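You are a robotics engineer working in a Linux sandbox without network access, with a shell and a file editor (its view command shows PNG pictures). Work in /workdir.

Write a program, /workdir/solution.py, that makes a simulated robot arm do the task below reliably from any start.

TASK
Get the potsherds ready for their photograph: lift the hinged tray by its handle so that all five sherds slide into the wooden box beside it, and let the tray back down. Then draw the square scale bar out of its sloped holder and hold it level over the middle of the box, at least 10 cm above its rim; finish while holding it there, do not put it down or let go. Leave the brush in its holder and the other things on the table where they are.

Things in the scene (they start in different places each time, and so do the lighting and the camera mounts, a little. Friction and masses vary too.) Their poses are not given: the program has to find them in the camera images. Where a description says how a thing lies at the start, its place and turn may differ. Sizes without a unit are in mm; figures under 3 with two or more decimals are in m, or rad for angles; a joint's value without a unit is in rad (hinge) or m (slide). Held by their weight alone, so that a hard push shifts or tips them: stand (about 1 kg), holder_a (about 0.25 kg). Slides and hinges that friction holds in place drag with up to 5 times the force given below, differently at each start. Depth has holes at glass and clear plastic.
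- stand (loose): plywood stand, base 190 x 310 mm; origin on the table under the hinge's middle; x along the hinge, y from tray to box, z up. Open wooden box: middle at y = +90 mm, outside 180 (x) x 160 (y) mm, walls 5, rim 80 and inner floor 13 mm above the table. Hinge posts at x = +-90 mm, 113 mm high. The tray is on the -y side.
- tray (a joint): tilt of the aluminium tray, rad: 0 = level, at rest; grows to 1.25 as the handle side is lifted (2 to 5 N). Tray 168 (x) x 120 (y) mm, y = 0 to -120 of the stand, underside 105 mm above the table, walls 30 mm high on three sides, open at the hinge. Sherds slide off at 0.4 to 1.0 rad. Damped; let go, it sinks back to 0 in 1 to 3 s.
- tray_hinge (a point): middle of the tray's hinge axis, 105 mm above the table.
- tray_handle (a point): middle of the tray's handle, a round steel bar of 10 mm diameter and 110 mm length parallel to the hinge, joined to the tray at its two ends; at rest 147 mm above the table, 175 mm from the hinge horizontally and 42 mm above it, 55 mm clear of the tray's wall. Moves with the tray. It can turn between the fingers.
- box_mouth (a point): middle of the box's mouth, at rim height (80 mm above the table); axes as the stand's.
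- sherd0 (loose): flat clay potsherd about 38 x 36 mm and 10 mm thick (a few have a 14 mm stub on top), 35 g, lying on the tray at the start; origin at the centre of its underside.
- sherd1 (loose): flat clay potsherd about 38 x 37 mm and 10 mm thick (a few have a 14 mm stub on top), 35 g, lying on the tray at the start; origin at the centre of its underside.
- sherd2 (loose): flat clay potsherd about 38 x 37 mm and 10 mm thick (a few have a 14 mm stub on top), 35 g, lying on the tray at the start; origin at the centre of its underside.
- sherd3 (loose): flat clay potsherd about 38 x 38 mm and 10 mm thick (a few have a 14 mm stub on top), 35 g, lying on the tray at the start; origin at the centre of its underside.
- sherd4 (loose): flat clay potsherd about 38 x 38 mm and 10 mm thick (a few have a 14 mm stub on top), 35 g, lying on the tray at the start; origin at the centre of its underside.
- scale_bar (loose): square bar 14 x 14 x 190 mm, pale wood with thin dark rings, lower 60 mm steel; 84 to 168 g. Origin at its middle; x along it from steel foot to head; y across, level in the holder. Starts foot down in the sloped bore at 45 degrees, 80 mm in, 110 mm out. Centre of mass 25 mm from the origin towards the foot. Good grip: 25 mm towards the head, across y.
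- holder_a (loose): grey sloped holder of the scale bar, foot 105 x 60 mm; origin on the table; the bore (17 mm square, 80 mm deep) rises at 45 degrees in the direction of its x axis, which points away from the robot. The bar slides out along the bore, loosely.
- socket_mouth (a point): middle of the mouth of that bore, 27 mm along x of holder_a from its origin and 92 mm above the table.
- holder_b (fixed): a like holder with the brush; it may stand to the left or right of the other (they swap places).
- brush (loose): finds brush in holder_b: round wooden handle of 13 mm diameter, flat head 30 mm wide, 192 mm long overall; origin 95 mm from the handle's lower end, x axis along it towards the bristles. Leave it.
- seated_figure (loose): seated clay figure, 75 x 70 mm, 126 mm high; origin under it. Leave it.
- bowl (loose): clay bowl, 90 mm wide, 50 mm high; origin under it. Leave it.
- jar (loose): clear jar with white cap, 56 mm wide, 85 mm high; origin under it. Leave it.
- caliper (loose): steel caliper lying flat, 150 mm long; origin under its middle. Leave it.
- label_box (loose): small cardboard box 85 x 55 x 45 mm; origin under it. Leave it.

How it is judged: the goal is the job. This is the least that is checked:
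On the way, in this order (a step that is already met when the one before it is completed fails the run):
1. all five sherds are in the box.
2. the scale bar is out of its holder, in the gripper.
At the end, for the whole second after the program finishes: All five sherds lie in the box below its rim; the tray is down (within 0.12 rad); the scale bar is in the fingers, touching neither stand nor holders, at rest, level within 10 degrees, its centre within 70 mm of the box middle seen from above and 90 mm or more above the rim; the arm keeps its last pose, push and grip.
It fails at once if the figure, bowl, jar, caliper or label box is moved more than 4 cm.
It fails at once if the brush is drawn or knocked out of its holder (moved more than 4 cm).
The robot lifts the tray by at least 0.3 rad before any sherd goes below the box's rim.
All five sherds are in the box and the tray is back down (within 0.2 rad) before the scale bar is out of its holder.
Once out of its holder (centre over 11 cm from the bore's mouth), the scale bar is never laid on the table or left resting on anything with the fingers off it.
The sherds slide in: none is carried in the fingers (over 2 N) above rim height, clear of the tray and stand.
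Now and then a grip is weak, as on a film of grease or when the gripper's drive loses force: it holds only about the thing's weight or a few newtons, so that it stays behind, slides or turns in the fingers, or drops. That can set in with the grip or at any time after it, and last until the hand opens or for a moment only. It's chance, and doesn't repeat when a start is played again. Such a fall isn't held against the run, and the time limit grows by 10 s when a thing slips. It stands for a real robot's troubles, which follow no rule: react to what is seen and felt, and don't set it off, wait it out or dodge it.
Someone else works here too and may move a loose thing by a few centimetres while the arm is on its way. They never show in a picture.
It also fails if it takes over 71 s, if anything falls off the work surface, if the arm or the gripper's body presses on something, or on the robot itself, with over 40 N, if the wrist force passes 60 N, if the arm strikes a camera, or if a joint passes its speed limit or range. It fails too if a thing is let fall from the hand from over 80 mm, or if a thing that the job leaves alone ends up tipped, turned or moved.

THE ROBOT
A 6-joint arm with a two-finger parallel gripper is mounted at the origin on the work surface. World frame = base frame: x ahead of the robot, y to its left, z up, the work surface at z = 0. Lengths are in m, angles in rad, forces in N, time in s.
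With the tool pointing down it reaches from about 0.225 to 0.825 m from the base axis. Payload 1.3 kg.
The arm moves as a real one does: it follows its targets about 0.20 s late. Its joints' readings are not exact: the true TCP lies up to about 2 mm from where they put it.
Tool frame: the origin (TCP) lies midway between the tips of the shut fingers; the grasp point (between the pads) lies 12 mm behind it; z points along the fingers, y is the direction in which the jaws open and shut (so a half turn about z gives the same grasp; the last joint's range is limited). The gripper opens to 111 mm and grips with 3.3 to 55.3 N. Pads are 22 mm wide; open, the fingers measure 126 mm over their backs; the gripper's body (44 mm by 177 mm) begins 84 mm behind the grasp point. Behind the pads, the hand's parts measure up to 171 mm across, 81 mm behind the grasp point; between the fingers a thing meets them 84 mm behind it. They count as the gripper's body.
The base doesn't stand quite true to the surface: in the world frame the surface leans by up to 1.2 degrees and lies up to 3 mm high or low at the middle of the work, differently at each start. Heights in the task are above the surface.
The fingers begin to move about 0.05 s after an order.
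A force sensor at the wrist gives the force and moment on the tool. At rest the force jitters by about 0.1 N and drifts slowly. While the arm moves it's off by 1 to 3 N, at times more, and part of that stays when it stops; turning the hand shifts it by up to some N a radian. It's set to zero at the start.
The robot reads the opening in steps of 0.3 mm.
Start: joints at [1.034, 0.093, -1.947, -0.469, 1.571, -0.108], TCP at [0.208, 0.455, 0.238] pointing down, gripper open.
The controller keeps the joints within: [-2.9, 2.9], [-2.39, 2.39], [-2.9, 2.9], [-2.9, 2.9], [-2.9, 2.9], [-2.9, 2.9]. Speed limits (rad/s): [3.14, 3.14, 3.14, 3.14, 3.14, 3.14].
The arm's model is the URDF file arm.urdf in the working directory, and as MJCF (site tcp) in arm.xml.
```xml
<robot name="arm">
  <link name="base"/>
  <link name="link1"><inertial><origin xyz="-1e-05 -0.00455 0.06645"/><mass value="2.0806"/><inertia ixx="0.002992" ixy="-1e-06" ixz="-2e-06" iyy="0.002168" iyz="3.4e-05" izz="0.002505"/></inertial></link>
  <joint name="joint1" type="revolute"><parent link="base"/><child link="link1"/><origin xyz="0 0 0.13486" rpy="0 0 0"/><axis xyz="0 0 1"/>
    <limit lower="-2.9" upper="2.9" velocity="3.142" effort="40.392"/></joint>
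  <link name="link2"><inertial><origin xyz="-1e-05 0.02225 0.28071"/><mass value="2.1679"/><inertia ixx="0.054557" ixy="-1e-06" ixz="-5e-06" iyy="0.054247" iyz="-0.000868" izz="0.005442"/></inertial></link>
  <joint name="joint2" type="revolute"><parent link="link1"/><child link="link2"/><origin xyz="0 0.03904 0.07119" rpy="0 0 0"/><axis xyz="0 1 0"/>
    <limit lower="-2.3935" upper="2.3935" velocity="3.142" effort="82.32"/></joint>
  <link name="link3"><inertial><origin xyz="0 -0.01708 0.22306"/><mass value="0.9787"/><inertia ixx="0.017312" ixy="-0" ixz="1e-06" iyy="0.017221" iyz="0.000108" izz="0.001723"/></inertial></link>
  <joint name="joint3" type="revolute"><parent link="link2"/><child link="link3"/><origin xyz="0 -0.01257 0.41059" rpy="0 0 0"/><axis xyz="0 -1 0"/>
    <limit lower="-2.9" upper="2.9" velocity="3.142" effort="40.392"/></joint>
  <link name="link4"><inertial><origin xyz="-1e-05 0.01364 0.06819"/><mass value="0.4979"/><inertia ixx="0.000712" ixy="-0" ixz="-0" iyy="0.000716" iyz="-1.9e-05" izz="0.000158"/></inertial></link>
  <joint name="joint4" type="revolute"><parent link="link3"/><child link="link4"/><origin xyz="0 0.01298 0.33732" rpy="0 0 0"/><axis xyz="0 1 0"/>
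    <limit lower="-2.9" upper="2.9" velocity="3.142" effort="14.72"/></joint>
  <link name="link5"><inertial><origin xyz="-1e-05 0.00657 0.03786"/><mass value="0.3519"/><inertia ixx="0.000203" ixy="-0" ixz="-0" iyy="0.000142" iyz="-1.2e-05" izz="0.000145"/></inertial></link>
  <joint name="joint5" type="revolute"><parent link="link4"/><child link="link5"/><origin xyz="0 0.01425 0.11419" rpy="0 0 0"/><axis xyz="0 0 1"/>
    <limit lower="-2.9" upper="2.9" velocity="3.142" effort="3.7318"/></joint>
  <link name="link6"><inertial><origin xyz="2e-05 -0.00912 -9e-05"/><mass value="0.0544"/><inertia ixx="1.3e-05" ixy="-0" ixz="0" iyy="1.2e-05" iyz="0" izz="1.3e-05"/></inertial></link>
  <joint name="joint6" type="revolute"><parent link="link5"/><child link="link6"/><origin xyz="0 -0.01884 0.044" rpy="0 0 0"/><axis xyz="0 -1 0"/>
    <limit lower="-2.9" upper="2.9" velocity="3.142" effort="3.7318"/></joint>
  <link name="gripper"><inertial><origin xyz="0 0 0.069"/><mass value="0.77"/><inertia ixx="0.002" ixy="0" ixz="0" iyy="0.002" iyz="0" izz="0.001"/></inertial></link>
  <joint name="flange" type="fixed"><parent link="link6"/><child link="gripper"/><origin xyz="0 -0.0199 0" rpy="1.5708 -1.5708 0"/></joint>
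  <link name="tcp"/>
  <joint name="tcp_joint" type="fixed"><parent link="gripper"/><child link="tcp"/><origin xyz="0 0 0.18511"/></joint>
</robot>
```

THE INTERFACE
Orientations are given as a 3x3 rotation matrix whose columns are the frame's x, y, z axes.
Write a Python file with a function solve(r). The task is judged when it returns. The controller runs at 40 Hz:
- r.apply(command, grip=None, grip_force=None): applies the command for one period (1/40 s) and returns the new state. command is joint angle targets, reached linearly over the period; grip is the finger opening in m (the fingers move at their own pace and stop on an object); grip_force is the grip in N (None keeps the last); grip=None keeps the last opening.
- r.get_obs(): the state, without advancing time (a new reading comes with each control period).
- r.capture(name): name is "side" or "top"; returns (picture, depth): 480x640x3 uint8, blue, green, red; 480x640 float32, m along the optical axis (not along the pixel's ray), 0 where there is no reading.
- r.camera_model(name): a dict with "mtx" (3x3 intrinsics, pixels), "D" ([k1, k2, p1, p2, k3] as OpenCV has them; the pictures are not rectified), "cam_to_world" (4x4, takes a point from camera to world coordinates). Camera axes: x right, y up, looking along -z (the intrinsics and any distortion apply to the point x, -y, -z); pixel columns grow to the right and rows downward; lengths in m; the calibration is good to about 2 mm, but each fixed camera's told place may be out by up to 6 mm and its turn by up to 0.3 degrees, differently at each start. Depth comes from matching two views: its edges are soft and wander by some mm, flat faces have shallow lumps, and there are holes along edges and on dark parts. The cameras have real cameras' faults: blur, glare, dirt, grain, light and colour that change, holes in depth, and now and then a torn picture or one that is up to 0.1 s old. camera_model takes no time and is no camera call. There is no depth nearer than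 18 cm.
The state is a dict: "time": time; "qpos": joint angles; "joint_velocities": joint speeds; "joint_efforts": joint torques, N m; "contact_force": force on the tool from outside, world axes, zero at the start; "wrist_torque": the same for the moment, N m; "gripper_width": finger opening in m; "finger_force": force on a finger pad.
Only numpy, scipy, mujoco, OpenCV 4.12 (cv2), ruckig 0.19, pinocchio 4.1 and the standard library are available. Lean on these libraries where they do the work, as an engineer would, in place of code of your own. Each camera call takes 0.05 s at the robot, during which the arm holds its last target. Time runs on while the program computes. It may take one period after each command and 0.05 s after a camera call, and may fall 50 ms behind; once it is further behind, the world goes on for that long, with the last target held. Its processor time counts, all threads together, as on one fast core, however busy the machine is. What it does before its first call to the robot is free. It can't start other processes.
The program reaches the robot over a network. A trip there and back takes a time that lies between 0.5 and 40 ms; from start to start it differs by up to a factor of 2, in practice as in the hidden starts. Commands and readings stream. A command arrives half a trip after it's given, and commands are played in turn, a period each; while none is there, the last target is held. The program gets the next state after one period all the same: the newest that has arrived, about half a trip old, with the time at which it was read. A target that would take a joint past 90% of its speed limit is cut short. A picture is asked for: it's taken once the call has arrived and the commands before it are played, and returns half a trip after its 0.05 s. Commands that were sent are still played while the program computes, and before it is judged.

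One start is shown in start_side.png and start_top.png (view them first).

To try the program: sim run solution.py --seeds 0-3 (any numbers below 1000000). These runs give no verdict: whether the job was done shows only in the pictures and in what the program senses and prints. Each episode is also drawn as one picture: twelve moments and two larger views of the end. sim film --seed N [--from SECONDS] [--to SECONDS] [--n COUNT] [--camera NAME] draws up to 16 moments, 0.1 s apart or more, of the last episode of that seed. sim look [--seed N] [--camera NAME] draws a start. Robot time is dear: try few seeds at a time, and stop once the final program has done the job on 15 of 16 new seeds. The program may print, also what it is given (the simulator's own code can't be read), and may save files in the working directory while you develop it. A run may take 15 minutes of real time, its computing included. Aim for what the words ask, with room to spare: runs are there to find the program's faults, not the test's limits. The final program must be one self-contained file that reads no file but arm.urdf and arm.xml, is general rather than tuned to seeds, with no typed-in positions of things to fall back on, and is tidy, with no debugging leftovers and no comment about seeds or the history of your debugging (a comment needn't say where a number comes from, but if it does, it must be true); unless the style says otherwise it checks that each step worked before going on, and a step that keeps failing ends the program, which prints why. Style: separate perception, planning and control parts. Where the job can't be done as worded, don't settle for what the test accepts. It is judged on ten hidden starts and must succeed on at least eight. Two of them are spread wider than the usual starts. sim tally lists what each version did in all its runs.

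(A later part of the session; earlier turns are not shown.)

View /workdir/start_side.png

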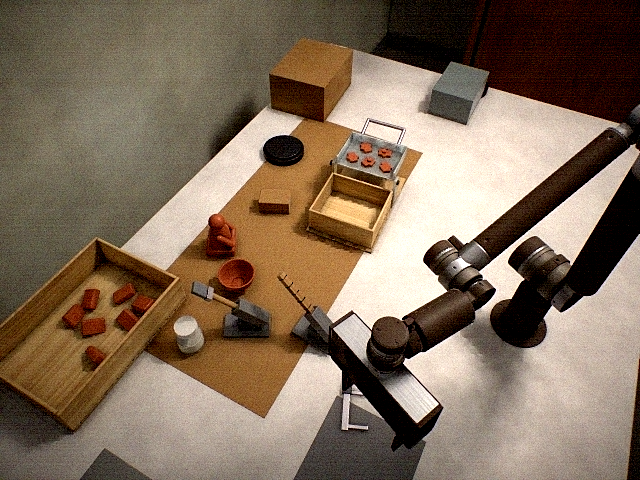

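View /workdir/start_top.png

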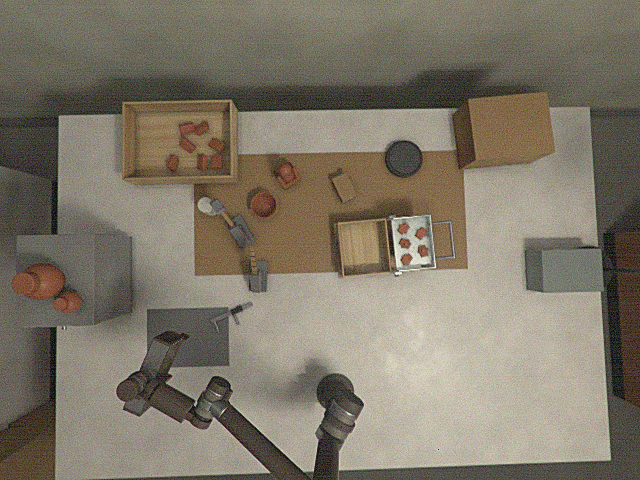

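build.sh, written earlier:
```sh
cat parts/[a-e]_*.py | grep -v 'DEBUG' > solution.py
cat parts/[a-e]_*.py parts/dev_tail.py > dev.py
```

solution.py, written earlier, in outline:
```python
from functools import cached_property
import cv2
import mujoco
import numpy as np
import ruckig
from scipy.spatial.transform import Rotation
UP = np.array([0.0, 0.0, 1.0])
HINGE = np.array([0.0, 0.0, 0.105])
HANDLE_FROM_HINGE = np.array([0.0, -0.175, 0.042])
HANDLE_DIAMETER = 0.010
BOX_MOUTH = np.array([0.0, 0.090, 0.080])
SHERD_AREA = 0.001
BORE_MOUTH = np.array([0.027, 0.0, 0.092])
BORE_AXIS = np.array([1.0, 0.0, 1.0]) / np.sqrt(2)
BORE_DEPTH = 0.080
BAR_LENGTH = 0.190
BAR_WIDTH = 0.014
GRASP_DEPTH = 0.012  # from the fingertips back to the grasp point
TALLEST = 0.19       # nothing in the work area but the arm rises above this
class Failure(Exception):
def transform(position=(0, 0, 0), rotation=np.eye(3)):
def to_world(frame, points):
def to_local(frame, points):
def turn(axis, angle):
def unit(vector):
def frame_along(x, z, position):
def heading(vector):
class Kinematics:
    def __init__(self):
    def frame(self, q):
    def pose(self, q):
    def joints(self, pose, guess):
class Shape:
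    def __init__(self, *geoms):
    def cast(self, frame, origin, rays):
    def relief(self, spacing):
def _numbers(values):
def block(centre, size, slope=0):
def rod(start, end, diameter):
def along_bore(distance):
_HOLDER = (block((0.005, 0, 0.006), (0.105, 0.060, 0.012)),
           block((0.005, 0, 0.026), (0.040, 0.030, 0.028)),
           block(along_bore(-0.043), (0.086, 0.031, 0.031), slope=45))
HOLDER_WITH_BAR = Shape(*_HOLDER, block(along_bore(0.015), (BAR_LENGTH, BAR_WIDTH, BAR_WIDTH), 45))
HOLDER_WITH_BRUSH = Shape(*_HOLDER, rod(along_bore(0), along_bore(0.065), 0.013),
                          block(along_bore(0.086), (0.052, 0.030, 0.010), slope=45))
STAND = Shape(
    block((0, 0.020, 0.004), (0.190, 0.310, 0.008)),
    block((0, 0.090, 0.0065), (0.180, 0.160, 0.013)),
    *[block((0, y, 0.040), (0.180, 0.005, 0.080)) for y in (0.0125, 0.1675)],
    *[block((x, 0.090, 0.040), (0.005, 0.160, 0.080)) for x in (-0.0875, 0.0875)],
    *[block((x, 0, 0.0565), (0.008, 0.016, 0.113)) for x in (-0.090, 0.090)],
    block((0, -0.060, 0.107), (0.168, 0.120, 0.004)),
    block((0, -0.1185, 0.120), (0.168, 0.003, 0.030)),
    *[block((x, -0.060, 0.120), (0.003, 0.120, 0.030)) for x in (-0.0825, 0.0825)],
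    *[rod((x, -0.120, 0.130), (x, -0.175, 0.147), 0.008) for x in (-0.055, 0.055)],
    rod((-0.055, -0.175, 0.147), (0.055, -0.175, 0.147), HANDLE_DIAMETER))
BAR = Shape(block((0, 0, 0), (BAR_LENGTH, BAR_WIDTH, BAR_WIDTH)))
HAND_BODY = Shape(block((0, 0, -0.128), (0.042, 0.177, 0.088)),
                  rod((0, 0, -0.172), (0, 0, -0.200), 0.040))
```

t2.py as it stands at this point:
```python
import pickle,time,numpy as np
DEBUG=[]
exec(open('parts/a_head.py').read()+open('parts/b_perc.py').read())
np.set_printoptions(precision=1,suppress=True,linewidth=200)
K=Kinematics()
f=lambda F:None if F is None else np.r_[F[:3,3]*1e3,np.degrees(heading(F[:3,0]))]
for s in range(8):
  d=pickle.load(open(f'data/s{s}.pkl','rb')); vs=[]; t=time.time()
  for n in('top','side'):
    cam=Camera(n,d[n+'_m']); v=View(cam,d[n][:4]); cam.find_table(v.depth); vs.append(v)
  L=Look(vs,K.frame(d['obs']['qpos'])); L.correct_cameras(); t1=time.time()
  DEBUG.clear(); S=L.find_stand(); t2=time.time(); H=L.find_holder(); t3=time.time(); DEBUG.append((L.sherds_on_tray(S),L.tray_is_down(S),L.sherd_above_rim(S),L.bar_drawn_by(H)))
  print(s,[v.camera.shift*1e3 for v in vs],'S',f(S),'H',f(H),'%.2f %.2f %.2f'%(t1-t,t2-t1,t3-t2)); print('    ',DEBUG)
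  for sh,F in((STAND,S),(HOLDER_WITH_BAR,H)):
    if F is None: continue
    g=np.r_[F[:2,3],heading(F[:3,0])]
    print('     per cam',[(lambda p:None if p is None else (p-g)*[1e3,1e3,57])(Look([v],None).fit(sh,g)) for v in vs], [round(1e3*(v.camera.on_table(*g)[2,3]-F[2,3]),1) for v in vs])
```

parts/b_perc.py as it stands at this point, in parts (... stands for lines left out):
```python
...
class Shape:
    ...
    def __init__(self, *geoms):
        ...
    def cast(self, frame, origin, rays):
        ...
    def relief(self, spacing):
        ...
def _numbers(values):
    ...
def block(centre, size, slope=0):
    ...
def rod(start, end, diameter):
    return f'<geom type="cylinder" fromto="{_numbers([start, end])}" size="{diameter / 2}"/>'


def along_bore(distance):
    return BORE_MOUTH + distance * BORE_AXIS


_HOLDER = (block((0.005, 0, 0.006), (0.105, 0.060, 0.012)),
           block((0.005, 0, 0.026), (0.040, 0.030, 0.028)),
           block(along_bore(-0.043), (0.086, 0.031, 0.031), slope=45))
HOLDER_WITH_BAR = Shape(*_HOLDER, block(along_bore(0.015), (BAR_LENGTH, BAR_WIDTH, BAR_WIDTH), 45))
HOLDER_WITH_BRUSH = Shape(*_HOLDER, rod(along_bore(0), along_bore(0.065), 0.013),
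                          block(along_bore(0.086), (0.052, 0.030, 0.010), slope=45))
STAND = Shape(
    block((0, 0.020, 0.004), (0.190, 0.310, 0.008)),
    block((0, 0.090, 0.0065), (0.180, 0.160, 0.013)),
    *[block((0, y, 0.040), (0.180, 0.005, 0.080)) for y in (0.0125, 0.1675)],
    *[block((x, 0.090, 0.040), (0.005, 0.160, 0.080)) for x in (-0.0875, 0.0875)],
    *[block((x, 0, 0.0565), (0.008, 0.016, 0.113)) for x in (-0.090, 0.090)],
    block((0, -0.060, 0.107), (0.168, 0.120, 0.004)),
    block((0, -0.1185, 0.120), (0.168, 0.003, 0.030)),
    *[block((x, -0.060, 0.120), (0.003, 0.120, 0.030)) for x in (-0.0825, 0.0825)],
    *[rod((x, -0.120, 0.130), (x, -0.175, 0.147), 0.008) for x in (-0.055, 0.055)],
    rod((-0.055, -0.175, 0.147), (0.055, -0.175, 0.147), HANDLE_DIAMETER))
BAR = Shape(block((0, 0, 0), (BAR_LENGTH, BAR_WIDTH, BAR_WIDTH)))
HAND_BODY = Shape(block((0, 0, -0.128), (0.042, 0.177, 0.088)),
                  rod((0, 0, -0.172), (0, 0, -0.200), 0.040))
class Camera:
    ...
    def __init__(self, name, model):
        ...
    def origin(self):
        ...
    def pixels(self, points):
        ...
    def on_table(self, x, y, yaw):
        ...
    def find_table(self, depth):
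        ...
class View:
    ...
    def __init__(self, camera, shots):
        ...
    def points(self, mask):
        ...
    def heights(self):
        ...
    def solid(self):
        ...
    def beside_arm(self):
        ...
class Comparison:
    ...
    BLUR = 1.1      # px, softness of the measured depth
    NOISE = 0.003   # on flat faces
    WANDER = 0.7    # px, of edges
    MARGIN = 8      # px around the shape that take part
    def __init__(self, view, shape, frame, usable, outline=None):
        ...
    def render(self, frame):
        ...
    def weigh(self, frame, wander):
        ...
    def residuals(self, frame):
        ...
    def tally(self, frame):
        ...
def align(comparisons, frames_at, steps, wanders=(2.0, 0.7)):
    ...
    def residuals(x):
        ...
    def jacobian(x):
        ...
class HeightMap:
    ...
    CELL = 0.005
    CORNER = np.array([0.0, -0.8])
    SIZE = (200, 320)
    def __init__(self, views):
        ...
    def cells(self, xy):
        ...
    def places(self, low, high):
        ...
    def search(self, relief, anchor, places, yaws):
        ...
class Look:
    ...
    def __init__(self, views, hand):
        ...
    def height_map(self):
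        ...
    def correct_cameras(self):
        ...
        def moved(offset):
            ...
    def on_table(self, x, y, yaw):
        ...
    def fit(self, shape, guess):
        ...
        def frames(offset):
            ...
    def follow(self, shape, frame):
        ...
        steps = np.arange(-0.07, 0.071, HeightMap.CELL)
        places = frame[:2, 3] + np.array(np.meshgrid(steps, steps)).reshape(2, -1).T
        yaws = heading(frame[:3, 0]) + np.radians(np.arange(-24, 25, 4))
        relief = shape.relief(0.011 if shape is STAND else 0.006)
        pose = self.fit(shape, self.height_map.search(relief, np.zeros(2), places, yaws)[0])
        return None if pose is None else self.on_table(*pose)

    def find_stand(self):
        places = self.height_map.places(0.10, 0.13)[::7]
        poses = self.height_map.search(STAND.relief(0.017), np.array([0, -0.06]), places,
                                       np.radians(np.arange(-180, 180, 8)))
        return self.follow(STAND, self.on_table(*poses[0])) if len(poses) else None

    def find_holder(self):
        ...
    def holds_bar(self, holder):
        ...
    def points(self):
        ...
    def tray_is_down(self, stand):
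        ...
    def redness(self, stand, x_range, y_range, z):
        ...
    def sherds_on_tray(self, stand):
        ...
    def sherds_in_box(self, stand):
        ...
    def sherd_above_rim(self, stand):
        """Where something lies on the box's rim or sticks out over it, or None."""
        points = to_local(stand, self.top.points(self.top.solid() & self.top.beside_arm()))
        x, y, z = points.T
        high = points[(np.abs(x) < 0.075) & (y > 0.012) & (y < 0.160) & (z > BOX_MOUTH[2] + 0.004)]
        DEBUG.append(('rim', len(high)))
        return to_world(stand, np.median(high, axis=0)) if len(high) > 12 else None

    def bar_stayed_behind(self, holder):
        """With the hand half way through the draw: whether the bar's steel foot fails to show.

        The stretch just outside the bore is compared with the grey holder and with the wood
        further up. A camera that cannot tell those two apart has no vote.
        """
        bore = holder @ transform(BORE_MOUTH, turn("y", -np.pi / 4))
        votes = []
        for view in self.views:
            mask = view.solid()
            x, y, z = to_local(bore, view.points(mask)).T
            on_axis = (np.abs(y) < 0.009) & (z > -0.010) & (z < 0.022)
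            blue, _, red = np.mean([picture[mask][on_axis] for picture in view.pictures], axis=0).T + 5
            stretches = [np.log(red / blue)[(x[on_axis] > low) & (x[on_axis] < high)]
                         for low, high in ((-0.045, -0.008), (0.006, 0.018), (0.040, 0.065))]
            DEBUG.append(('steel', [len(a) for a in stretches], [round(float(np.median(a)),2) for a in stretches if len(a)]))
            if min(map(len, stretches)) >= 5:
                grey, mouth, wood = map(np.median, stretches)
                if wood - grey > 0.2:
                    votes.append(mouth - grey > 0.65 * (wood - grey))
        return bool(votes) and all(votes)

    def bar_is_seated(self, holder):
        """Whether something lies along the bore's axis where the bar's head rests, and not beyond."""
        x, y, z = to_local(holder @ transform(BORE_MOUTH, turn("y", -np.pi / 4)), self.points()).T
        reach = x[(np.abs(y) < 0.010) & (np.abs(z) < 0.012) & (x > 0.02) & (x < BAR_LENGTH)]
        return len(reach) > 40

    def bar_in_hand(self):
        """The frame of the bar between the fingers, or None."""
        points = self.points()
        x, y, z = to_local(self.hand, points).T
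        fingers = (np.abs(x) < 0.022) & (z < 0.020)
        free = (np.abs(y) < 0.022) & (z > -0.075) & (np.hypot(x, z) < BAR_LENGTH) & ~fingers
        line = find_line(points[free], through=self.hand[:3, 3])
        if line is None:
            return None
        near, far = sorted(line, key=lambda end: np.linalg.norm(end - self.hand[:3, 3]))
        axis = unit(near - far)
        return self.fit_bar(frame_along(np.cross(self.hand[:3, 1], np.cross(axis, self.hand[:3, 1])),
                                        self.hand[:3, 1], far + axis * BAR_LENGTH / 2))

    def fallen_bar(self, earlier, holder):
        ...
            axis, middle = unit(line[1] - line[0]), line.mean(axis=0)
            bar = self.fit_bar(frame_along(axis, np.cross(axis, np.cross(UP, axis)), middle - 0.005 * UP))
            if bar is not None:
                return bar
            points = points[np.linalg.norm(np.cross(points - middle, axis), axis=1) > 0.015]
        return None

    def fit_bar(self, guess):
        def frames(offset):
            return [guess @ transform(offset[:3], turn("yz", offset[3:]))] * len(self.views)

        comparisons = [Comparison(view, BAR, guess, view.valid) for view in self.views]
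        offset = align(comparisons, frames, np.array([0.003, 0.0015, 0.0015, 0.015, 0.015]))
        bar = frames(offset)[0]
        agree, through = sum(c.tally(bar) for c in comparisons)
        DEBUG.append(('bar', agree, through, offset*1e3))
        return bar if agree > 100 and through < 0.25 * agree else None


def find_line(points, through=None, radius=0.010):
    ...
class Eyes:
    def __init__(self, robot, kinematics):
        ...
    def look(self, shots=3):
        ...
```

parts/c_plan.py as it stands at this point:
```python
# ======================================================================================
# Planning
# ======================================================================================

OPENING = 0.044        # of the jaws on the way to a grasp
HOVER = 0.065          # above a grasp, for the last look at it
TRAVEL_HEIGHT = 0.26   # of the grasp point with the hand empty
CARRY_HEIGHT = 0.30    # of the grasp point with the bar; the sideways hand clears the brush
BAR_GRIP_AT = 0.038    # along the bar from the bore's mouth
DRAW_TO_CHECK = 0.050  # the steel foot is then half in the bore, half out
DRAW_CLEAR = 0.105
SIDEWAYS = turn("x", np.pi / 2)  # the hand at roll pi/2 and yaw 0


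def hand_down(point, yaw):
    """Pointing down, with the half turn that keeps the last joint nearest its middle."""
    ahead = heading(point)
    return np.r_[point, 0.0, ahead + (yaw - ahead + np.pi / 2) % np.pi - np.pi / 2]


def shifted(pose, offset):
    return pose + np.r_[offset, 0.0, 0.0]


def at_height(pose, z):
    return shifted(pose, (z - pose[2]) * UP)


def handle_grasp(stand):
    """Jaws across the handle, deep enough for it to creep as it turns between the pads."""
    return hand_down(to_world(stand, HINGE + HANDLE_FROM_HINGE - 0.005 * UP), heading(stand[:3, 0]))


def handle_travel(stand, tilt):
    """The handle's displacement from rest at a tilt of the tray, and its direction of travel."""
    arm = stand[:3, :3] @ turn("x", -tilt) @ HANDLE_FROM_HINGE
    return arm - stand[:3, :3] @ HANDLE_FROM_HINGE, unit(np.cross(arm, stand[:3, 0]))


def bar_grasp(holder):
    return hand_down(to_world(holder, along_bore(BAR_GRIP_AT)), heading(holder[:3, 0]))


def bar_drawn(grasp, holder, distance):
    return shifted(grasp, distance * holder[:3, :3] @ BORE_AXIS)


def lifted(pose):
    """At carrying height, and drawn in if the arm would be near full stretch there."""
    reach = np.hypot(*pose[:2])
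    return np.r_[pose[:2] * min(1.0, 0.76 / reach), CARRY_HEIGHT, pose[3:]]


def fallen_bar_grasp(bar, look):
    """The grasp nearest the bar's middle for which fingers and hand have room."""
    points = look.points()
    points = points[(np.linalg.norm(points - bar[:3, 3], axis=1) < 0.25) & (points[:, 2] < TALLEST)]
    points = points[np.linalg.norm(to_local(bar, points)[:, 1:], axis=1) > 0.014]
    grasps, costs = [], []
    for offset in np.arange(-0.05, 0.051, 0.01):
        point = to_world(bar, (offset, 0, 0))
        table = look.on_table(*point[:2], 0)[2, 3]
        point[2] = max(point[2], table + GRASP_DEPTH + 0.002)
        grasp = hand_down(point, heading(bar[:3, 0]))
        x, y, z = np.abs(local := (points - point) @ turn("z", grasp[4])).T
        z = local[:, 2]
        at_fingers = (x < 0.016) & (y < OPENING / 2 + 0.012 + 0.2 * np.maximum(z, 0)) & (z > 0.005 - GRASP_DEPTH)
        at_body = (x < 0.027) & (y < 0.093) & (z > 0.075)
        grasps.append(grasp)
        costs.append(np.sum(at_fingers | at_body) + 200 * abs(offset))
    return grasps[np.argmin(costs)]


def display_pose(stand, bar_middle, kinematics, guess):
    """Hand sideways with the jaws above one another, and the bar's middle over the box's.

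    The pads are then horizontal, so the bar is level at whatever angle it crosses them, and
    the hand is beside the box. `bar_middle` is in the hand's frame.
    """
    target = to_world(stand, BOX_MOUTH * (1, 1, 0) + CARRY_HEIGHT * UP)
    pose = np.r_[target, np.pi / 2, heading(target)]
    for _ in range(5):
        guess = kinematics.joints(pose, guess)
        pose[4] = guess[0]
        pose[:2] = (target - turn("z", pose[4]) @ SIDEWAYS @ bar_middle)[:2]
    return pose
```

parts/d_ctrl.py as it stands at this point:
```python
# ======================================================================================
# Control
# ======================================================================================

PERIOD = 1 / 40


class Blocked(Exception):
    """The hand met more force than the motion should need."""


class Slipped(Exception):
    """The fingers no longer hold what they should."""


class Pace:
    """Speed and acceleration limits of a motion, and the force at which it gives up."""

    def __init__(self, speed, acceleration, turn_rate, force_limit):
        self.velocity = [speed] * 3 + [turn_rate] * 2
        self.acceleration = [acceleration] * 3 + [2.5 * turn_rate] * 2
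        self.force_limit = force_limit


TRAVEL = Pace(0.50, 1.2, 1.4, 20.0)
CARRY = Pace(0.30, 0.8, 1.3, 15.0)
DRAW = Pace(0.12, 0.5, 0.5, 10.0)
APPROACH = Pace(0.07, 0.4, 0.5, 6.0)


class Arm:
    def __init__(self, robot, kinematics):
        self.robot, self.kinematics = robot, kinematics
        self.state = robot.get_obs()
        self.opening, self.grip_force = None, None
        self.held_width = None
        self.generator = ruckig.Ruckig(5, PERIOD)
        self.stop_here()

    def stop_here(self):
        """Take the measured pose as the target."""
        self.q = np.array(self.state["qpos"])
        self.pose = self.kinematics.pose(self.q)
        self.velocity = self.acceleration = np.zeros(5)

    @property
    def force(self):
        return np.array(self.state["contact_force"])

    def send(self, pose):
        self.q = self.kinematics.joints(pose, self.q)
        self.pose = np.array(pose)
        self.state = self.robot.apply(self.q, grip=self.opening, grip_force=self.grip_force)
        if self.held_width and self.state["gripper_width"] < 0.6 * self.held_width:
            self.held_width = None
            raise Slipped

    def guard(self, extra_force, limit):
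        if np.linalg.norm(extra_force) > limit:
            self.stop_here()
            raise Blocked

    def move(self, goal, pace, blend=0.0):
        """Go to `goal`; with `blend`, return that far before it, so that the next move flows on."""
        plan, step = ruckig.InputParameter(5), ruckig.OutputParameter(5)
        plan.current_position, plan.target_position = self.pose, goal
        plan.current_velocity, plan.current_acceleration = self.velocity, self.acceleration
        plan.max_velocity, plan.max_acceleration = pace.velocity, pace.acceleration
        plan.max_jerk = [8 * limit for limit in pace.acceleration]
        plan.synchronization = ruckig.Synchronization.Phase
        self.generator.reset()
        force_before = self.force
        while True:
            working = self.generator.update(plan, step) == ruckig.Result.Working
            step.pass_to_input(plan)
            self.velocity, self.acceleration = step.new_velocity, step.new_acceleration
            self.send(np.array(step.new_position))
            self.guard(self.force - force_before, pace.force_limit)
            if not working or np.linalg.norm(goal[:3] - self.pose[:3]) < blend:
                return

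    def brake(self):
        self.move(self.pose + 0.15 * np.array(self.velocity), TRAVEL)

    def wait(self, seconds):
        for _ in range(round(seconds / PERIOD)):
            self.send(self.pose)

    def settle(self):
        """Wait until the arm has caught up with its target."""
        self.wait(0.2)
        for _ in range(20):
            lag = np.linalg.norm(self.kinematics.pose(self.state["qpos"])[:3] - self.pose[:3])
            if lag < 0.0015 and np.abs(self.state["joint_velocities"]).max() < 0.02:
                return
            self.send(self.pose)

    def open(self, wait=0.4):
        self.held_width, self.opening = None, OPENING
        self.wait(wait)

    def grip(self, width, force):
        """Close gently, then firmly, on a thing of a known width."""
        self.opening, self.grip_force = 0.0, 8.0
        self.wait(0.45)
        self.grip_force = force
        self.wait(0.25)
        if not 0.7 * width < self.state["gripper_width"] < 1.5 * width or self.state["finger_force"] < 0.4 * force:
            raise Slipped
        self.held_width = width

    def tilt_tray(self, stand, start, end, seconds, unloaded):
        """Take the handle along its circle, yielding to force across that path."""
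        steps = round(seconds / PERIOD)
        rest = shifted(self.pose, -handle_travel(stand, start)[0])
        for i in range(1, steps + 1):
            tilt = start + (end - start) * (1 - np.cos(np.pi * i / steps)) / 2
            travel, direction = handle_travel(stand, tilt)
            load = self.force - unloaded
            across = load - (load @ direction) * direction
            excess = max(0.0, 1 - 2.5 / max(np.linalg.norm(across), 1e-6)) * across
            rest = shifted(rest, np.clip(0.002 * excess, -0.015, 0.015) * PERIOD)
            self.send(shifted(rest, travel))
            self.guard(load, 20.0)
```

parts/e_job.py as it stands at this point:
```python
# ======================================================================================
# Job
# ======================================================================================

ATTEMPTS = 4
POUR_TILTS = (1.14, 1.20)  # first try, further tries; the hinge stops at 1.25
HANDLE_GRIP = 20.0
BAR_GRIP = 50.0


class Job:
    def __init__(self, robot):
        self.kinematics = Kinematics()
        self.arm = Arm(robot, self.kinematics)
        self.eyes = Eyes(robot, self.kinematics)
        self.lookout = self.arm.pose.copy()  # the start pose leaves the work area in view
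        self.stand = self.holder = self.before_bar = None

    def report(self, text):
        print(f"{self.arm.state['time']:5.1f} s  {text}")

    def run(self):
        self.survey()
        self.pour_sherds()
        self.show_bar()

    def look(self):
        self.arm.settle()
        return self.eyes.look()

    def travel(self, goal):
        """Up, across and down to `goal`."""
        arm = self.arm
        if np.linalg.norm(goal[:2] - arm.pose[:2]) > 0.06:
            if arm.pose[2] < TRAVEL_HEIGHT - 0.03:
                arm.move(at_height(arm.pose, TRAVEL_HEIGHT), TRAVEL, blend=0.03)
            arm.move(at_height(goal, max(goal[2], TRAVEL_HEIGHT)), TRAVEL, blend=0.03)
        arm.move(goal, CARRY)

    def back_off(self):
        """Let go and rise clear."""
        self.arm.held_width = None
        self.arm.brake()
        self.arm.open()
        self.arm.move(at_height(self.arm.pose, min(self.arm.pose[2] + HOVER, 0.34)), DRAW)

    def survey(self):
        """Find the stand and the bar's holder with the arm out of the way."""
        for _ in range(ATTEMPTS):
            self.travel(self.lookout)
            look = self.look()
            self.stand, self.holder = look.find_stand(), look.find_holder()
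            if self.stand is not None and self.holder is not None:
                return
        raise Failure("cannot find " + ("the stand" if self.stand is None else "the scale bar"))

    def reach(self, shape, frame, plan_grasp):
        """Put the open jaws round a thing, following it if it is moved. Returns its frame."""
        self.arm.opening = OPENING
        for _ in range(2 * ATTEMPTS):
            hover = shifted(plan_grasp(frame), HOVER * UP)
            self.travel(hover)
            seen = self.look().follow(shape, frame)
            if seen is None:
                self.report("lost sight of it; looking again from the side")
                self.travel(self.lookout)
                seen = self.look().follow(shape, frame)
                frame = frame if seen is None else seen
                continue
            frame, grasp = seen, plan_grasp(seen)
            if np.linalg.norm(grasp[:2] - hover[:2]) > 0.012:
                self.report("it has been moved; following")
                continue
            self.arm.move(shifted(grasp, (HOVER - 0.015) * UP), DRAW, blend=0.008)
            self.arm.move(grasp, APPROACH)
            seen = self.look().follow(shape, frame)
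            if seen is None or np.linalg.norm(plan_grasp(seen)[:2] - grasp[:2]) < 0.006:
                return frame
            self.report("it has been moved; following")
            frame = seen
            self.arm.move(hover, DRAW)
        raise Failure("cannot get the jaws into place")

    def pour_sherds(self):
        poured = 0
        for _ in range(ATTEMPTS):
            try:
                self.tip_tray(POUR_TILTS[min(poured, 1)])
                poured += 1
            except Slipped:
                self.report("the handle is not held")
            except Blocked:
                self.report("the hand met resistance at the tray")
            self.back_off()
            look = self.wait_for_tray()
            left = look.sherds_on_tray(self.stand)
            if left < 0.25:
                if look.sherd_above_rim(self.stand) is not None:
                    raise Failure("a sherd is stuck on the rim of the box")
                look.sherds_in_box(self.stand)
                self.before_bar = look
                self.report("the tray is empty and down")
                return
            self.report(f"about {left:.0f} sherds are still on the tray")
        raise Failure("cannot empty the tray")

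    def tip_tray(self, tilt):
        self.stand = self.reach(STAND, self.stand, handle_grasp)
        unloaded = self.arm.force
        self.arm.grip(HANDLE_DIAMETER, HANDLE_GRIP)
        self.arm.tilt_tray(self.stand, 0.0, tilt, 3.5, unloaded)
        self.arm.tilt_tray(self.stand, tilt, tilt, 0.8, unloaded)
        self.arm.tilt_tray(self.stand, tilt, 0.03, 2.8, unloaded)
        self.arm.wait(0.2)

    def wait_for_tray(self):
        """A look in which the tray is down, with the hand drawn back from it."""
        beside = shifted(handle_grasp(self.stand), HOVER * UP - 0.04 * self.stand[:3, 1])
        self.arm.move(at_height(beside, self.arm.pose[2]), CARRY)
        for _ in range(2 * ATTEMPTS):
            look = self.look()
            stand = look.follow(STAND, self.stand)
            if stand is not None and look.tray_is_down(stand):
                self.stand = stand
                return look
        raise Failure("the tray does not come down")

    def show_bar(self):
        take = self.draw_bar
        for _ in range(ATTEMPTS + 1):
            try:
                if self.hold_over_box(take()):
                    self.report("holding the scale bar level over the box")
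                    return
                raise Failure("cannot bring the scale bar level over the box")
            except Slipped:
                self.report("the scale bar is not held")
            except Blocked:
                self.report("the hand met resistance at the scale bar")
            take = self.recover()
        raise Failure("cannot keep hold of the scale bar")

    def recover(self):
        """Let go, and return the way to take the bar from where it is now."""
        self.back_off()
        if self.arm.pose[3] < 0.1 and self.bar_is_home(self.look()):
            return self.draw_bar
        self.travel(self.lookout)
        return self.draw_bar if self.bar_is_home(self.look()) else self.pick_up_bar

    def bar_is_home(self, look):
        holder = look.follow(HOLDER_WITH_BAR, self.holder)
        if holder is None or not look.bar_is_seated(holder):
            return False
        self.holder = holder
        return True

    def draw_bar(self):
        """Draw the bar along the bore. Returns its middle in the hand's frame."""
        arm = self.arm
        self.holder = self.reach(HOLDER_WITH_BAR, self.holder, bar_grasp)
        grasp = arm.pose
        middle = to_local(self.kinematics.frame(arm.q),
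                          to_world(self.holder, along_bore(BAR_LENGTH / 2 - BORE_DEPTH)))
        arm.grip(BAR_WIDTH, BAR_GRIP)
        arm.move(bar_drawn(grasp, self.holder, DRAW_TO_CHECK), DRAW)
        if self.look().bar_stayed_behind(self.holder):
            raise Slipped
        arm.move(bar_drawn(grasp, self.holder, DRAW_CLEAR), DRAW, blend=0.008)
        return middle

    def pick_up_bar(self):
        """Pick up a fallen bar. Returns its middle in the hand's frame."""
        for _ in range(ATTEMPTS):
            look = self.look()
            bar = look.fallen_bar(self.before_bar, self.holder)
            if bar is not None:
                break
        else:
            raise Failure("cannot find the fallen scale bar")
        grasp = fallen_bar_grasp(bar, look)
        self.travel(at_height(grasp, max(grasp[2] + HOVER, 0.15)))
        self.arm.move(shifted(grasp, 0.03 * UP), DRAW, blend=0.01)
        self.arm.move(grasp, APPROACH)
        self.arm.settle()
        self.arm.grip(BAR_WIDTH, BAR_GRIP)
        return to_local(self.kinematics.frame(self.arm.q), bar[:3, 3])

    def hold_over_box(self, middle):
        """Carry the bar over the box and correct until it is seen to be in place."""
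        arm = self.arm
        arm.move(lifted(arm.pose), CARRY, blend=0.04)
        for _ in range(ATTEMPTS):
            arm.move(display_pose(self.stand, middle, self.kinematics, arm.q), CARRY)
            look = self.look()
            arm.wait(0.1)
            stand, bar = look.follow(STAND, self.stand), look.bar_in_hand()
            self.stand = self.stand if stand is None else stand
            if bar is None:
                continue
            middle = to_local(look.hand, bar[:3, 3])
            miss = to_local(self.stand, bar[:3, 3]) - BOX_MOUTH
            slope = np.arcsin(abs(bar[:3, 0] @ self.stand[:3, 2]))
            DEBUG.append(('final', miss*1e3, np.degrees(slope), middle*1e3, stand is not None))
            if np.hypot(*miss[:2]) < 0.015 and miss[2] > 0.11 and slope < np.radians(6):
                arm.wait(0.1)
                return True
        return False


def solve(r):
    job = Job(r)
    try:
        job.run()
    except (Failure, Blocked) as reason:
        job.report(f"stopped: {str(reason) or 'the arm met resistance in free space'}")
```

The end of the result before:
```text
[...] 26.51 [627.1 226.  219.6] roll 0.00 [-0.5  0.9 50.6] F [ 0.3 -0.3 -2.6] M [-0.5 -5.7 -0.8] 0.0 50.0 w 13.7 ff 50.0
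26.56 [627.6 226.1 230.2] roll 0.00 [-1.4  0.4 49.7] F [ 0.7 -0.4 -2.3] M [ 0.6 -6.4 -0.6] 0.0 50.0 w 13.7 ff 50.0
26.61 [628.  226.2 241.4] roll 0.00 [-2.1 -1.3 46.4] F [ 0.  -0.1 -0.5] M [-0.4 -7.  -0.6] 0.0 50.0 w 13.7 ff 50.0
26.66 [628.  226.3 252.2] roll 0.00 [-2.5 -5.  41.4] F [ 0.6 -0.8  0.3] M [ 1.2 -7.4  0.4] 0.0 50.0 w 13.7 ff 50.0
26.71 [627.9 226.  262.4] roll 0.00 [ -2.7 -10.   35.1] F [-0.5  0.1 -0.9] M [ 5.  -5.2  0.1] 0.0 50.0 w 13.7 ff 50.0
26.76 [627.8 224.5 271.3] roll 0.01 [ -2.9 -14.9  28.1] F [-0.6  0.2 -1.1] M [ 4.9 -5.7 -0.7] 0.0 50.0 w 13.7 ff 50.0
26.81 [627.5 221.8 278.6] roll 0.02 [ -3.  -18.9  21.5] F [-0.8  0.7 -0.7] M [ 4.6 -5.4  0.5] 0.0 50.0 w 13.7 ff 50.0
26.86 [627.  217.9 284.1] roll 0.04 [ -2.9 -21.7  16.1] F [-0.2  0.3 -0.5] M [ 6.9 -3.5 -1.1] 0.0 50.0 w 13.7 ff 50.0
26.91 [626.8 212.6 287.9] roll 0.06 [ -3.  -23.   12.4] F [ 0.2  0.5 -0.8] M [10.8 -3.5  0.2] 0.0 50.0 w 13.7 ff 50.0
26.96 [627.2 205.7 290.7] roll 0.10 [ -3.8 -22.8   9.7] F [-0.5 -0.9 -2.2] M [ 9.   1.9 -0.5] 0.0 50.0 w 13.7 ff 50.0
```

```bash
cd /workdir; python - <<'E'
def sub(s,a,b):
    assert s.count(a)==1,(s.count(a),a); return s.replace(a,b)
def between(s,a,b,new):
    i=s.index(a); j=s.index(b,i); return s[:i]+new+s[j:]
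s=open('parts/b_perc.py').read()
s=sub(s,'''_HOLDER = (''','''BORE = transform(BORE_MOUTH, turn("y", -np.pi / 4))  # in the holder's frame, x along the bore
_HOLDER = (''')
s=sub(s,'''HOLDER_WITH_BAR = ''','''EMPTY_HOLDER = Shape(*_HOLDER)
HOLDER_WITH_BAR = ''')
s=between(s,'    def bar_stayed_behind','    def bar_in_hand','''    def bar_stayed_behind(self, holder):
        """Part way through the draw: whether wood shows at the bore's mouth where steel should."""
        mask = self.top.solid()
        x, y, z = to_local(holder @ BORE, self.top.points(mask)).T
        on_bar = (np.abs(y) < 0.009) & (z > -0.010) & (z < 0.022)
        blue, _, red = np.mean([picture[mask][on_bar] for picture in self.top.pictures], axis=0).T + 5
        mouth, wood = (np.log(red / blue)[(x[on_bar] > low) & (x[on_bar] < high)]
                       for low, high in ((0.005, 0.018), (0.038, 0.065)))
        DEBUG.append(('steel', len(mouth), len(wood), [round(float(np.median(a)),2) for a in (mouth,wood) if len(a)]))
        return min(len(mouth), len(wood)) >= 4 and np.median(wood) - np.median(mouth) < 0.13

    def bar_is_in(self, holder):
        x, y, z = to_local(holder @ BORE, self.points()).T
        DEBUG.append(('in', np.sum((x > 0.015) & (x < 0.060) & (np.abs(y) < 0.010) & (np.abs(z) < 0.012))))
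        return np.sum((x > 0.015) & (x < 0.060) & (np.abs(y) < 0.010) & (np.abs(z) < 0.012)) > 25

''')
s=sub(s,'''    def find_stand(self):''','''    def follow_stand(self, frame):
        return self.follow(STAND, frame)

    def follow_holder(self, frame):
        """As `follow`, but the bar must be in it, and a holder found elsewhere must not be the brush's."""
        holder = self.follow(HOLDER_WITH_BAR, frame)
        if holder is None or not self.bar_is_in(holder):
            return None
        stayed = np.linalg.norm(holder[:3, 3] - frame[:3, 3]) < 0.03
        return holder if stayed or self.holds_bar(holder) else None

    def find_stand(self):''')
s=between(s,'    def fallen_bar','    def fit_bar','''    def fallen_bar(self, earlier, stand, holder):
        """The frame of a bar that was not there in the `earlier` look, or None."""
        points = []
        for view, before in zip(self.views, earlier.views):
            mask = ((before.depth - view.depth > 0.006) & before.beside_arm()
                    & view.solid() & view.beside_arm() & (view.heights() > 0.006))
            known = np.min([shape.cast(frame, view.camera.origin, view.camera.rays[mask])
                            for shape, frame in ((STAND, stand), (EMPTY_HOLDER, holder))], axis=0)
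            points.append(view.points(mask)[view.depth[mask] < known - 0.006])
        points = np.vstack(points)
        points = points[(np.hypot(*points[:, :2].T) < 0.85) & (points[:, 0] > 0.1)]
        for _ in range(5):
            line = find_line(points)
            DEBUG.append(('line', len(points), None if line is None else (line*1e3).ravel()))
            if line is None:
                return None
            axis, middle = unit(line[1] - line[0]), line.mean(axis=0)
            if np.linalg.norm(line[1] - line[0]) > 0.6 * BAR_LENGTH:
                bar = self.fit_bar(frame_along(axis, UP - axis[2] * axis, middle - 0.005 * UP))
                if bar is not None:
                    return bar
            points = points[np.linalg.norm(np.cross(points - middle, axis), axis=1) > 0.015]
        return None

''')
s=sub(s,'''        return self.fit_bar(frame_along(np.cross(self.hand[:3, 1], np.cross(axis, self.hand[:3, 1])),
                                        self.hand[:3, 1], far + axis * BAR_LENGTH / 2))''','''        across = self.hand[:3, 1] - (self.hand[:3, 1] @ axis) * axis
        return self.fit_bar(frame_along(axis, across, far + axis * BAR_LENGTH / 2))''')
s=sub(s,"free = (np.abs(y) < 0.022) & (z > -0.075) & (np.hypot(x, z) < BAR_LENGTH) & ~fingers","""radius = np.hypot(x, z)
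        free = (np.abs(y) < 0.015 + 0.4 * radius) & (z > -0.075) & (radius < BAR_LENGTH) & ~fingers""")
open('parts/b_perc.py','w').write(s)

s=open('parts/c_plan.py').read()
s=between(s,'SIDEWAYS =','\n\n\ndef hand_down','LEVEL_WITHIN = np.radians(6)')
s=sub(s,"CARRY_HEIGHT = 0.30 ","CARRY_HEIGHT = 0.30 ")
i=s.index('def display_pose')
s=s[:i]+'''def display_pose(stand, bar, kinematics, q):
    """Hand sideways with the jaws above one another, and the bar's middle over the box's.

    The pads are then horizontal, so the bar is level at whatever angle it crosses them, and
    the hand is beside the box. `bar` is the bar's frame in the hand's; if it does not lie flat
    between the pads, the hand is tilted to make up for that.
    """
    target = to_world(stand, BOX_MOUTH * (1, 1, 0) + CARRY_HEIGHT * UP)
    forward, sag, out = bar[:3, 0]
    if abs(sag) < np.sin(LEVEL_WITHIN):
        sag = 0.0
    roll, spin = np.pi / 2 - sag * out, -sag * forward
    pose = np.r_[target, roll, heading(target) - spin]
    for _ in range(6):
        q = kinematics.joints(pose, q)
        pose[:2] += (target - to_world(kinematics.frame(q), bar[:3, 3]))[:2]
        pose[4] = q[0] - spin
    return pose


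'''
s=sub(s,'''        x, y, z = np.abs(local := (points - point) @ turn("z", grasp[4])).T
        z = local[:, 2]
''','''        x, y, z = to_local(transform(point, turn("z", grasp[4])), points).T
        x, y = np.abs(x), np.abs(y)
''')
open('parts/c_plan.py','w').write(s)

s=open('parts/d_ctrl.py').read()
s=sub(s,"turn_rate, force_limit):","turn_rate, force_limit, straight=True):")
s=sub(s,"        self.force_limit = force_limit\n","        self.force_limit = force_limit\n        self.synchronization = ruckig.Synchronization.Phase if straight else ruckig.Synchronization.No\n")
s=sub(s,"plan.synchronization = ruckig.Synchronization.Phase","plan.synchronization = pace.synchronization")
s=sub(s,"CARRY = Pace(0.30, 0.8, 1.3, 15.0)","STEADY = Pace(0.30, 0.8, 1.3, 15.0)\nCARRY = Pace(0.30, 0.8, 1.3, 15.0, straight=False)")
s=sub(s,''' or self.state["finger_force"] < 0.4 * force:''',''' or not self.grip_is_firm:''')
s=sub(s,'''    def send(self''','''    @property
    def grip_is_firm(self):
        return self.state["finger_force"] > 0.5 * self.grip_force

    def send(self''')
open('parts/d_ctrl.py','w').write(s)

s=open('parts/e_job.py').read()
s=sub(s,"HANDLE_GRIP = 20.0\nBAR_GRIP = 50.0","HANDLE_GRIP = 15.0\nBAR_GRIP = 55.0")
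s=sub(s,"arm.move(goal, CARRY)","arm.move(goal, STEADY)")
s=sub(s,"self.arm.pose[2]), CARRY)","self.arm.pose[2]), STEADY)")
s=between(s,'    def reach(','    def wait_for_tray','''    def reach(self, thing, follow, plan_grasp):
        """Put the open jaws round the stand's handle or the bar, following it if it is moved."""
        self.arm.opening = OPENING
        for _ in range(2 * ATTEMPTS):
            hover = shifted(plan_grasp(self.frames[thing]), HOVER * UP)
            self.travel(hover)
            seen = follow(self.look(), self.frames[thing])
            if seen is None:
                self.report(f"lost sight of the {thing}")
                self.survey()
                continue
            self.frames[thing], grasp = seen, plan_grasp(seen)
            if np.linalg.norm(grasp[:2] - hover[:2]) < 0.012:
                self.arm.move(shifted(grasp, (HOVER - 0.015) * UP), DRAW, blend=0.008)
                self.arm.move(grasp, APPROACH)
                seen = follow(self.look(), self.frames[thing])
                if seen is None or np.linalg.norm(plan_grasp(seen)[:2] - grasp[:2]) < 0.007:
                    return
                self.frames[thing] = seen
                self.arm.move(hover, DRAW)
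            self.report(f"the {thing} has been moved")
        raise Failure(f"cannot get the jaws into place at the {thing}")

    def pour_sherds(self):
        pours = 0
        for _ in range(ATTEMPTS):
            try:
                self.tip_tray(POUR_TILTS[min(pours, 1)])
                pours += 1
            except Slipped:
                self.report("the handle is not held")
            except Blocked:
                self.report("the hand met resistance at the tray")
            self.back_off()
            look = self.wait_for_tray()
            if look.sherds_on_tray(self.stand) > 0.3:
                problem = "sherds are still on the tray"
            elif look.sherd_above_rim(self.stand):
                problem = "a sherd is caught on the rim of the box"
            elif look.sherds_in_box(self.stand) < 2:
                raise Failure("the tray is empty, but the sherds are not seen in the box")
            else:
                self.before_bar = look
                self.report("the sherds are in the box and the tray is down")
                return
            self.report(problem)
        raise Failure(problem)

    def tip_tray(self, tilt):
        self.reach("stand", Look.follow_stand, handle_grasp)
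        unloaded = self.arm.force
        self.arm.grip(HANDLE_DIAMETER, HANDLE_GRIP)
        self.arm.tilt_tray(self.stand, 0.0, tilt, 3.5, unloaded)
        self.arm.tilt_tray(self.stand, tilt, tilt, 0.8, unloaded)
        self.arm.tilt_tray(self.stand, tilt, 0.03, 3.6, unloaded)
        self.arm.wait(0.2)

''')
s=sub(s,"        self.stand = self.holder = self.before_bar = None\n",'''        self.frames = {}
        self.before_bar = None

    @property
    def stand(self):
        return self.frames["stand"]

    @property
    def holder(self):
        return self.frames["holder"]
''')
s=sub(s,'''            self.stand, self.holder = look.find_stand(), look.find_holder()
            if self.stand is not None and self.holder is not None:
                return
        raise Failure("cannot find " + ("the stand" if self.stand is None else "the scale bar"))
''','''            found = {"stand": look.find_stand(), "holder": look.find_holder()}
            missing = [thing for thing, frame in found.items() if frame is None]
            if not missing:
                self.frames = found
                return
        raise Failure(f"cannot find the {missing[0]}")

    def update(self, thing, frame):
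        """Keep a thing's new frame if it was seen, and say whether it was."""
        if frame is not None:
            self.frames[thing] = frame
        return frame is not None
''')
s=sub(s,'''            stand = look.follow(STAND, self.stand)
            if stand is not None and look.tray_is_down(stand):
                self.stand = stand
''','''            if self.update("stand", look.follow_stand(self.stand)) and look.tray_is_down(self.stand):
''')
s=between(s,'    def show_bar','def solve','''    def show_bar(self):
        take = self.draw_bar
        for _ in range(ATTEMPTS + 1):
            try:
                self.hold_over_box(take())
                self.report("holding the scale bar level over the box")
                return
            except Slipped:
                self.report("the scale bar is not held")
            except Blocked:
                if self.arm.held_width:
                    raise Failure("the way is blocked with the scale bar in hand") from None
                self.report("the hand met resistance at the scale bar")
            take = self.recover()
        raise Failure("cannot keep hold of the scale bar")

    def recover(self):
        """Open the hand, and return the way to take the bar from where it is now."""
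        self.back_off()
        pointing_down = abs(self.arm.pose[3]) < 0.1
        if pointing_down and self.update("holder", self.look().follow_holder(self.holder)):
            return self.draw_bar
        self.travel(self.lookout)
        if self.update("holder", self.look().follow_holder(self.holder)):
            return self.draw_bar
        return self.pick_up_bar

    def in_hand(self, frame):
        return np.linalg.inv(self.kinematics.frame(self.arm.q)) @ frame

    def draw_bar(self):
        """Draw the bar along the bore. Returns its frame in the hand's."""
        arm = self.arm
        self.reach("holder", Look.follow_holder, bar_grasp)
        grasp = arm.pose
        bar = self.in_hand(self.holder @ BORE @ transform((BAR_LENGTH / 2 - BORE_DEPTH, 0, 0)))
        arm.grip(BAR_WIDTH, BAR_GRIP)
        arm.move(bar_drawn(grasp, self.holder, DRAW_TO_CHECK), DRAW)
        stayed_behind = self.look().bar_stayed_behind(self.holder)
        arm.wait(PERIOD)
        if stayed_behind or not arm.grip_is_firm:
            raise Slipped
        arm.move(bar_drawn(grasp, self.holder, DRAW_CLEAR), DRAW, blend=0.008)
        return bar

    def pick_up_bar(self):
        """Pick up a fallen bar. Returns its frame in the hand's."""
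        for _ in range(ATTEMPTS):
            look = self.look()
            self.update("stand", look.follow_stand(self.stand))
            self.update("holder", look.follow(EMPTY_HOLDER, self.holder))
            bar = look.fallen_bar(self.before_bar, self.stand, self.holder)
            if bar is not None:
                break
        else:
            raise Failure("cannot find the fallen scale bar")
        grasp = fallen_bar_grasp(bar, look)
        DEBUG.append(('pick', bar[:3,3]*1e3, bar[:3,0]*100, grasp*1e3))
        self.travel(at_height(grasp, max(grasp[2] + HOVER, TALLEST)))
        self.arm.move(shifted(grasp, 0.04 * UP), DRAW, blend=0.015)
        self.arm.move(grasp, APPROACH)
        self.arm.settle()
        self.arm.grip(BAR_WIDTH, BAR_GRIP)
        return self.in_hand(bar)

    def hold_over_box(self, bar):
        """Carry the bar over the box and correct until it is seen to be in place."""
        arm = self.arm
        arm.move(lifted(arm.pose), STEADY, blend=0.04)
        for _ in range(ATTEMPTS + 1):
            arm.move(display_pose(self.stand, bar, self.kinematics, arm.q), CARRY)
            look = self.look()
            self.update("stand", look.follow_stand(self.stand))
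            seen = look.bar_in_hand()
            arm.wait(0.1)
            if seen is None:
                if arm.state["finger_force"] < 0.2:
                    raise Slipped
                continue
            bar = self.in_hand(seen)
            miss = to_local(self.stand, seen[:3, 3]) - BOX_MOUTH
            slope = np.arcsin(abs(seen[:3, 0] @ self.stand[:3, 2]))
            DEBUG.append(('final', miss*1e3, round(np.degrees(slope),1), bar[:3,3]*1e3, bar[:3,0]*100))
            if np.hypot(*miss[:2]) < 0.015 and miss[2] > 0.11 and slope < LEVEL_WITHIN:
                return
        raise Failure("cannot see the scale bar lie level over the box")


''')
open('parts/e_job.py','w').write(s)
s=open('parts/b_perc.py').read()
s=sub(s,'"""Where something lies on the box\'s rim or sticks out over it, or None."""','"""Whether something lies on the box\'s rim or sticks out above it."""')
s=sub(s,"return to_world(stand, np.median(high, axis=0)) if len(high) > 12 else None","return len(high) > 15")
open('parts/b_perc.py','w').write(s)
E
sh build.sh
cat > t3.py <<'E'
from solution import *
K=Kinematics(); q0=[1.034, 0.093, -1.947, -0.469, 1.571, -0.108]
for ax in ([.7,.25,.66],[.7,-.25,-.66],[0,.3,.95],[-.95,.3,0]):
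    b=frame_along(unit(ax),np.cross(ax,[.3,.2,.9]),(-.02,0,.02)); p=display_pose(transform((.5,-.1,0)),b,K,q0); F=K.frame(K.joints(p,q0))@b; print(p.round(2),F[:3,3].round(4),F[:3,0].round(3))
E
python t3.py
cat > mkfault.py <<'E'
import sys
# name, grip number (0 handle, 1.. bar), start after firm grip, duration, mode
T='''
_st=dict(n=-1,t0=None,prev=None,done=set())
def FAULT(w,grip,force):
    if not w.log: return grip,force
    t=w.log[-1][3]['time']
    if grip==0 and _st['prev']!=0: _st['n']+=1; _st['t0']=t
    _st['prev']=grip
    if grip==0:
        for n,a,d,mode in %s:
            if n==_st['n'] and a<t-_st['t0']<a+d:
                if (n,a) not in _st['done']: _st['done'].add((n,a)); print('INJECT',n,mode,t)
                return (0.0,3.3) if mode=='weak' else (mode,force)
    return grip,force
'''
open(sys.argv[1],'w').write(open('dev.py').read()+T%sys.argv[2])
E
python mkfault.py fa.py "[(0,2.2,0.5,0.02),(2,0.75,0.7,0.017),(3,3.9,0.4,0.025)]"
python mkfault.py fb.py "[(1,2.5,30,'weak')]"
sim run fa.py --seeds 10-11 > out.txt;  sim run fb.py --seeds 12-13 >> out.txt; grep -v "look \|misfit\|'rim', 0\|\. ((\|red'" out.txt
```

```text
[0.51 0.02 0.3  1.4  0.52] [ 0.5    -0.01    0.3002] [ 0.92  -0.392  0.011]
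[0.51 0.01 0.3  1.4  0.16] [ 0.5    -0.01    0.2932] [ 0.474  0.881 -0.011]
[0.51 0.01 0.3  1.28 0.32] [ 0.5    -0.01    0.2943] [ 0.318 -0.948  0.019]
[0.51 0.02 0.3  1.57 0.06] [ 0.5    -0.01    0.2943] [-0.941 -0.337  0.019]
seed 10: ran (60.46 s, 4.71 s of it while the program computed)
  peaks (forces smoothed over 0.04 s; joint_speed as a share of its limit): {'wrist_N': 6.16, 'joint_speed': 0.47}
  printed:
    INJECT 0 0.02 8.5083
      9.2 s  the handle is not held
          . ('tray', 915, (107.29908320092822))
     11.6 s  sherds are still on the tray
          . ('tray', 907, (106.02598345971253))
     27.4 s  the sherds are in the box and the tray is down
          . ('in', (38))
          . ('in', (4))
    INJECT 2 0.017 33.5667
     34.0 s  the scale bar is not held
          . ('in', (46))
          . ('in', (45))
          . ('in', (3))
          . ('steel', 15, 19, [-0.04, 0.47])
    INJECT 3 0.025 42.35
     43.0 s  the scale bar is not held
          . ('line', 1904, ([443.5, 234.8,  16. , 663.5, 405.4,  12.4]))
          . ('bar', (572), (8), ([  0.2,  -1.5,  -0.2, -26.1,  15.9]))
          . ('pick', ([554.6, 319.1,   9. ]), ([78. , 62.5,  1.3]), ([546.8, 312.8,  16.4,   0. , 675.4]))
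          . ('bar', (781), (0), ([ -3.7,   3.6,  -6. , -14.3, -17. ]))
          . ('final', ([ 42.3,  19.5, 213.8]), (0.3), ([57.3, -3.3,  5.2]), ([-100. ,    0.7,   -0.5]))
          . ('bar', (818), (0), ([ -5.4,   4.6,  -6. ,  -9.3, -22. ]))
          . ('final', ([  0.4,  -2.2, 217.2]), (0.5), ([56.6, -3. ,  8.1]), ([-100. ,    2.1,   -2.3]))
     59.1 s  holding the scale bar level over the box
    tag 0.4953
seed 11: ran (59.65 s, 4.57 s of it while the program computed)
  peaks (forces smoothed over 0.04 s; joint_speed as a share of its limit): {'wrist_N': 5.59, 'joint_speed': 0.68}
  printed:
    INJECT 0 0.02 8.3667
      9.1 s  the handle is not held
          . ('tray', 989, (108.2198984437974))
     11.7 s  sherds are still on the tray
          . ('tray', 983, (106.78471356260381))
     27.7 s  the sherds are in the box and the tray is down
          . ('in', (63))
          . ('in', (27))
    INJECT 2 0.017 34.1167
     34.5 s  the scale bar is not held
          . ('in', (53))
          . ('in', (54))
          . ('in', (30))
          . ('steel', 18, 10, [0.03, 0.32])
    INJECT 3 0.025 43.0333
     43.6 s  the scale bar is not held
          . ('line', 1498, ([484.9, 227. ,   7.2, 418.6, 402.9,   4.7]))
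          . ('bar', (788), (0), ([ 0. , -0.7, -0.8,  4.5,  7.6]))
          . ('pick', ([452.4, 315.2,   0.1]), ([-36. ,  93.3,  -1.8]), ([ 448.8,  324.6,    8. ,    0. , 1938.9]))
          . ('bar', (880), (0), ([-7. , -3.1, -4.6, 26.7, -0.2]))
          . ('final', ([ -3.4,   0.5, 216.6]), (1.7), ([-13.4,  -1.6,   7. ]), ([100. ,  -2.5,  -0.8]))
     58.3 s  holding the scale bar level over the box
    tag 0.4381
seed 10 drawn, picture: /workdir/pics/film_24_10.png
seed 11 drawn, picture: /workdir/pics/film_24_11.png
2 run
seed 12: ran (31.48 s, 2.36 s of it while the program computed)
  peaks (forces smoothed over 0.04 s; joint_speed as a share of its limit): {'wrist_N': 8.76, 'joint_speed': 0.45}
  printed:
          . ('tray', 888, (106.0628990078725))
     17.7 s  the sherds are in the box and the tray is down
          . ('in', (33))
          . ('in', (21))
          . ('steel', 14, 20, [0.05, 0.56])
    INJECT 1 weak 26.15
          . ('bar', (818), (4), ([ -7.2,   0.6,   0.5, -13.6,   3.1]))
          . ('final', ([ -1.5,   1.1, 224.1]), (1.4), ([-16.1,   5. ,  15.9]), ([ 65.1,   2.2, -75.9]))
     30.2 s  holding the scale bar level over the box
    tag 0.4441
seed 13: ran (31.36 s, 2.24 s of it while the program computed)
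  peaks (forces smoothed over 0.04 s; joint_speed as a share of its limit): {'wrist_N': 7.54, 'joint_speed': 0.5}
  printed:
          . ('tray', 989, (106.31818789156252))
     17.9 s  the sherds are in the box and the tray is down
          . ('in', (63))
          . ('in', (31))
          . ('steel', 12, 18, [-0.0, 0.32])
    INJECT 1 weak 26.125
          . ('bar', (753), (0), ([ -6.7,  -0.6,  -2.1, -29.4,  20.5]))
          . ('final', ([  0.2,  -3. , 220.4]), (1.5), ([-16.1,   2.5,  19.3]), ([ 64.3,   2.7, -76.6]))
     30.1 s  holding the scale bar level over the box
    tag 0.4902
seed 12 drawn, picture: /workdir/pics/film_26_12.png
seed 13 drawn, picture: /workdir/pics/film_26_13.png
2 run
```

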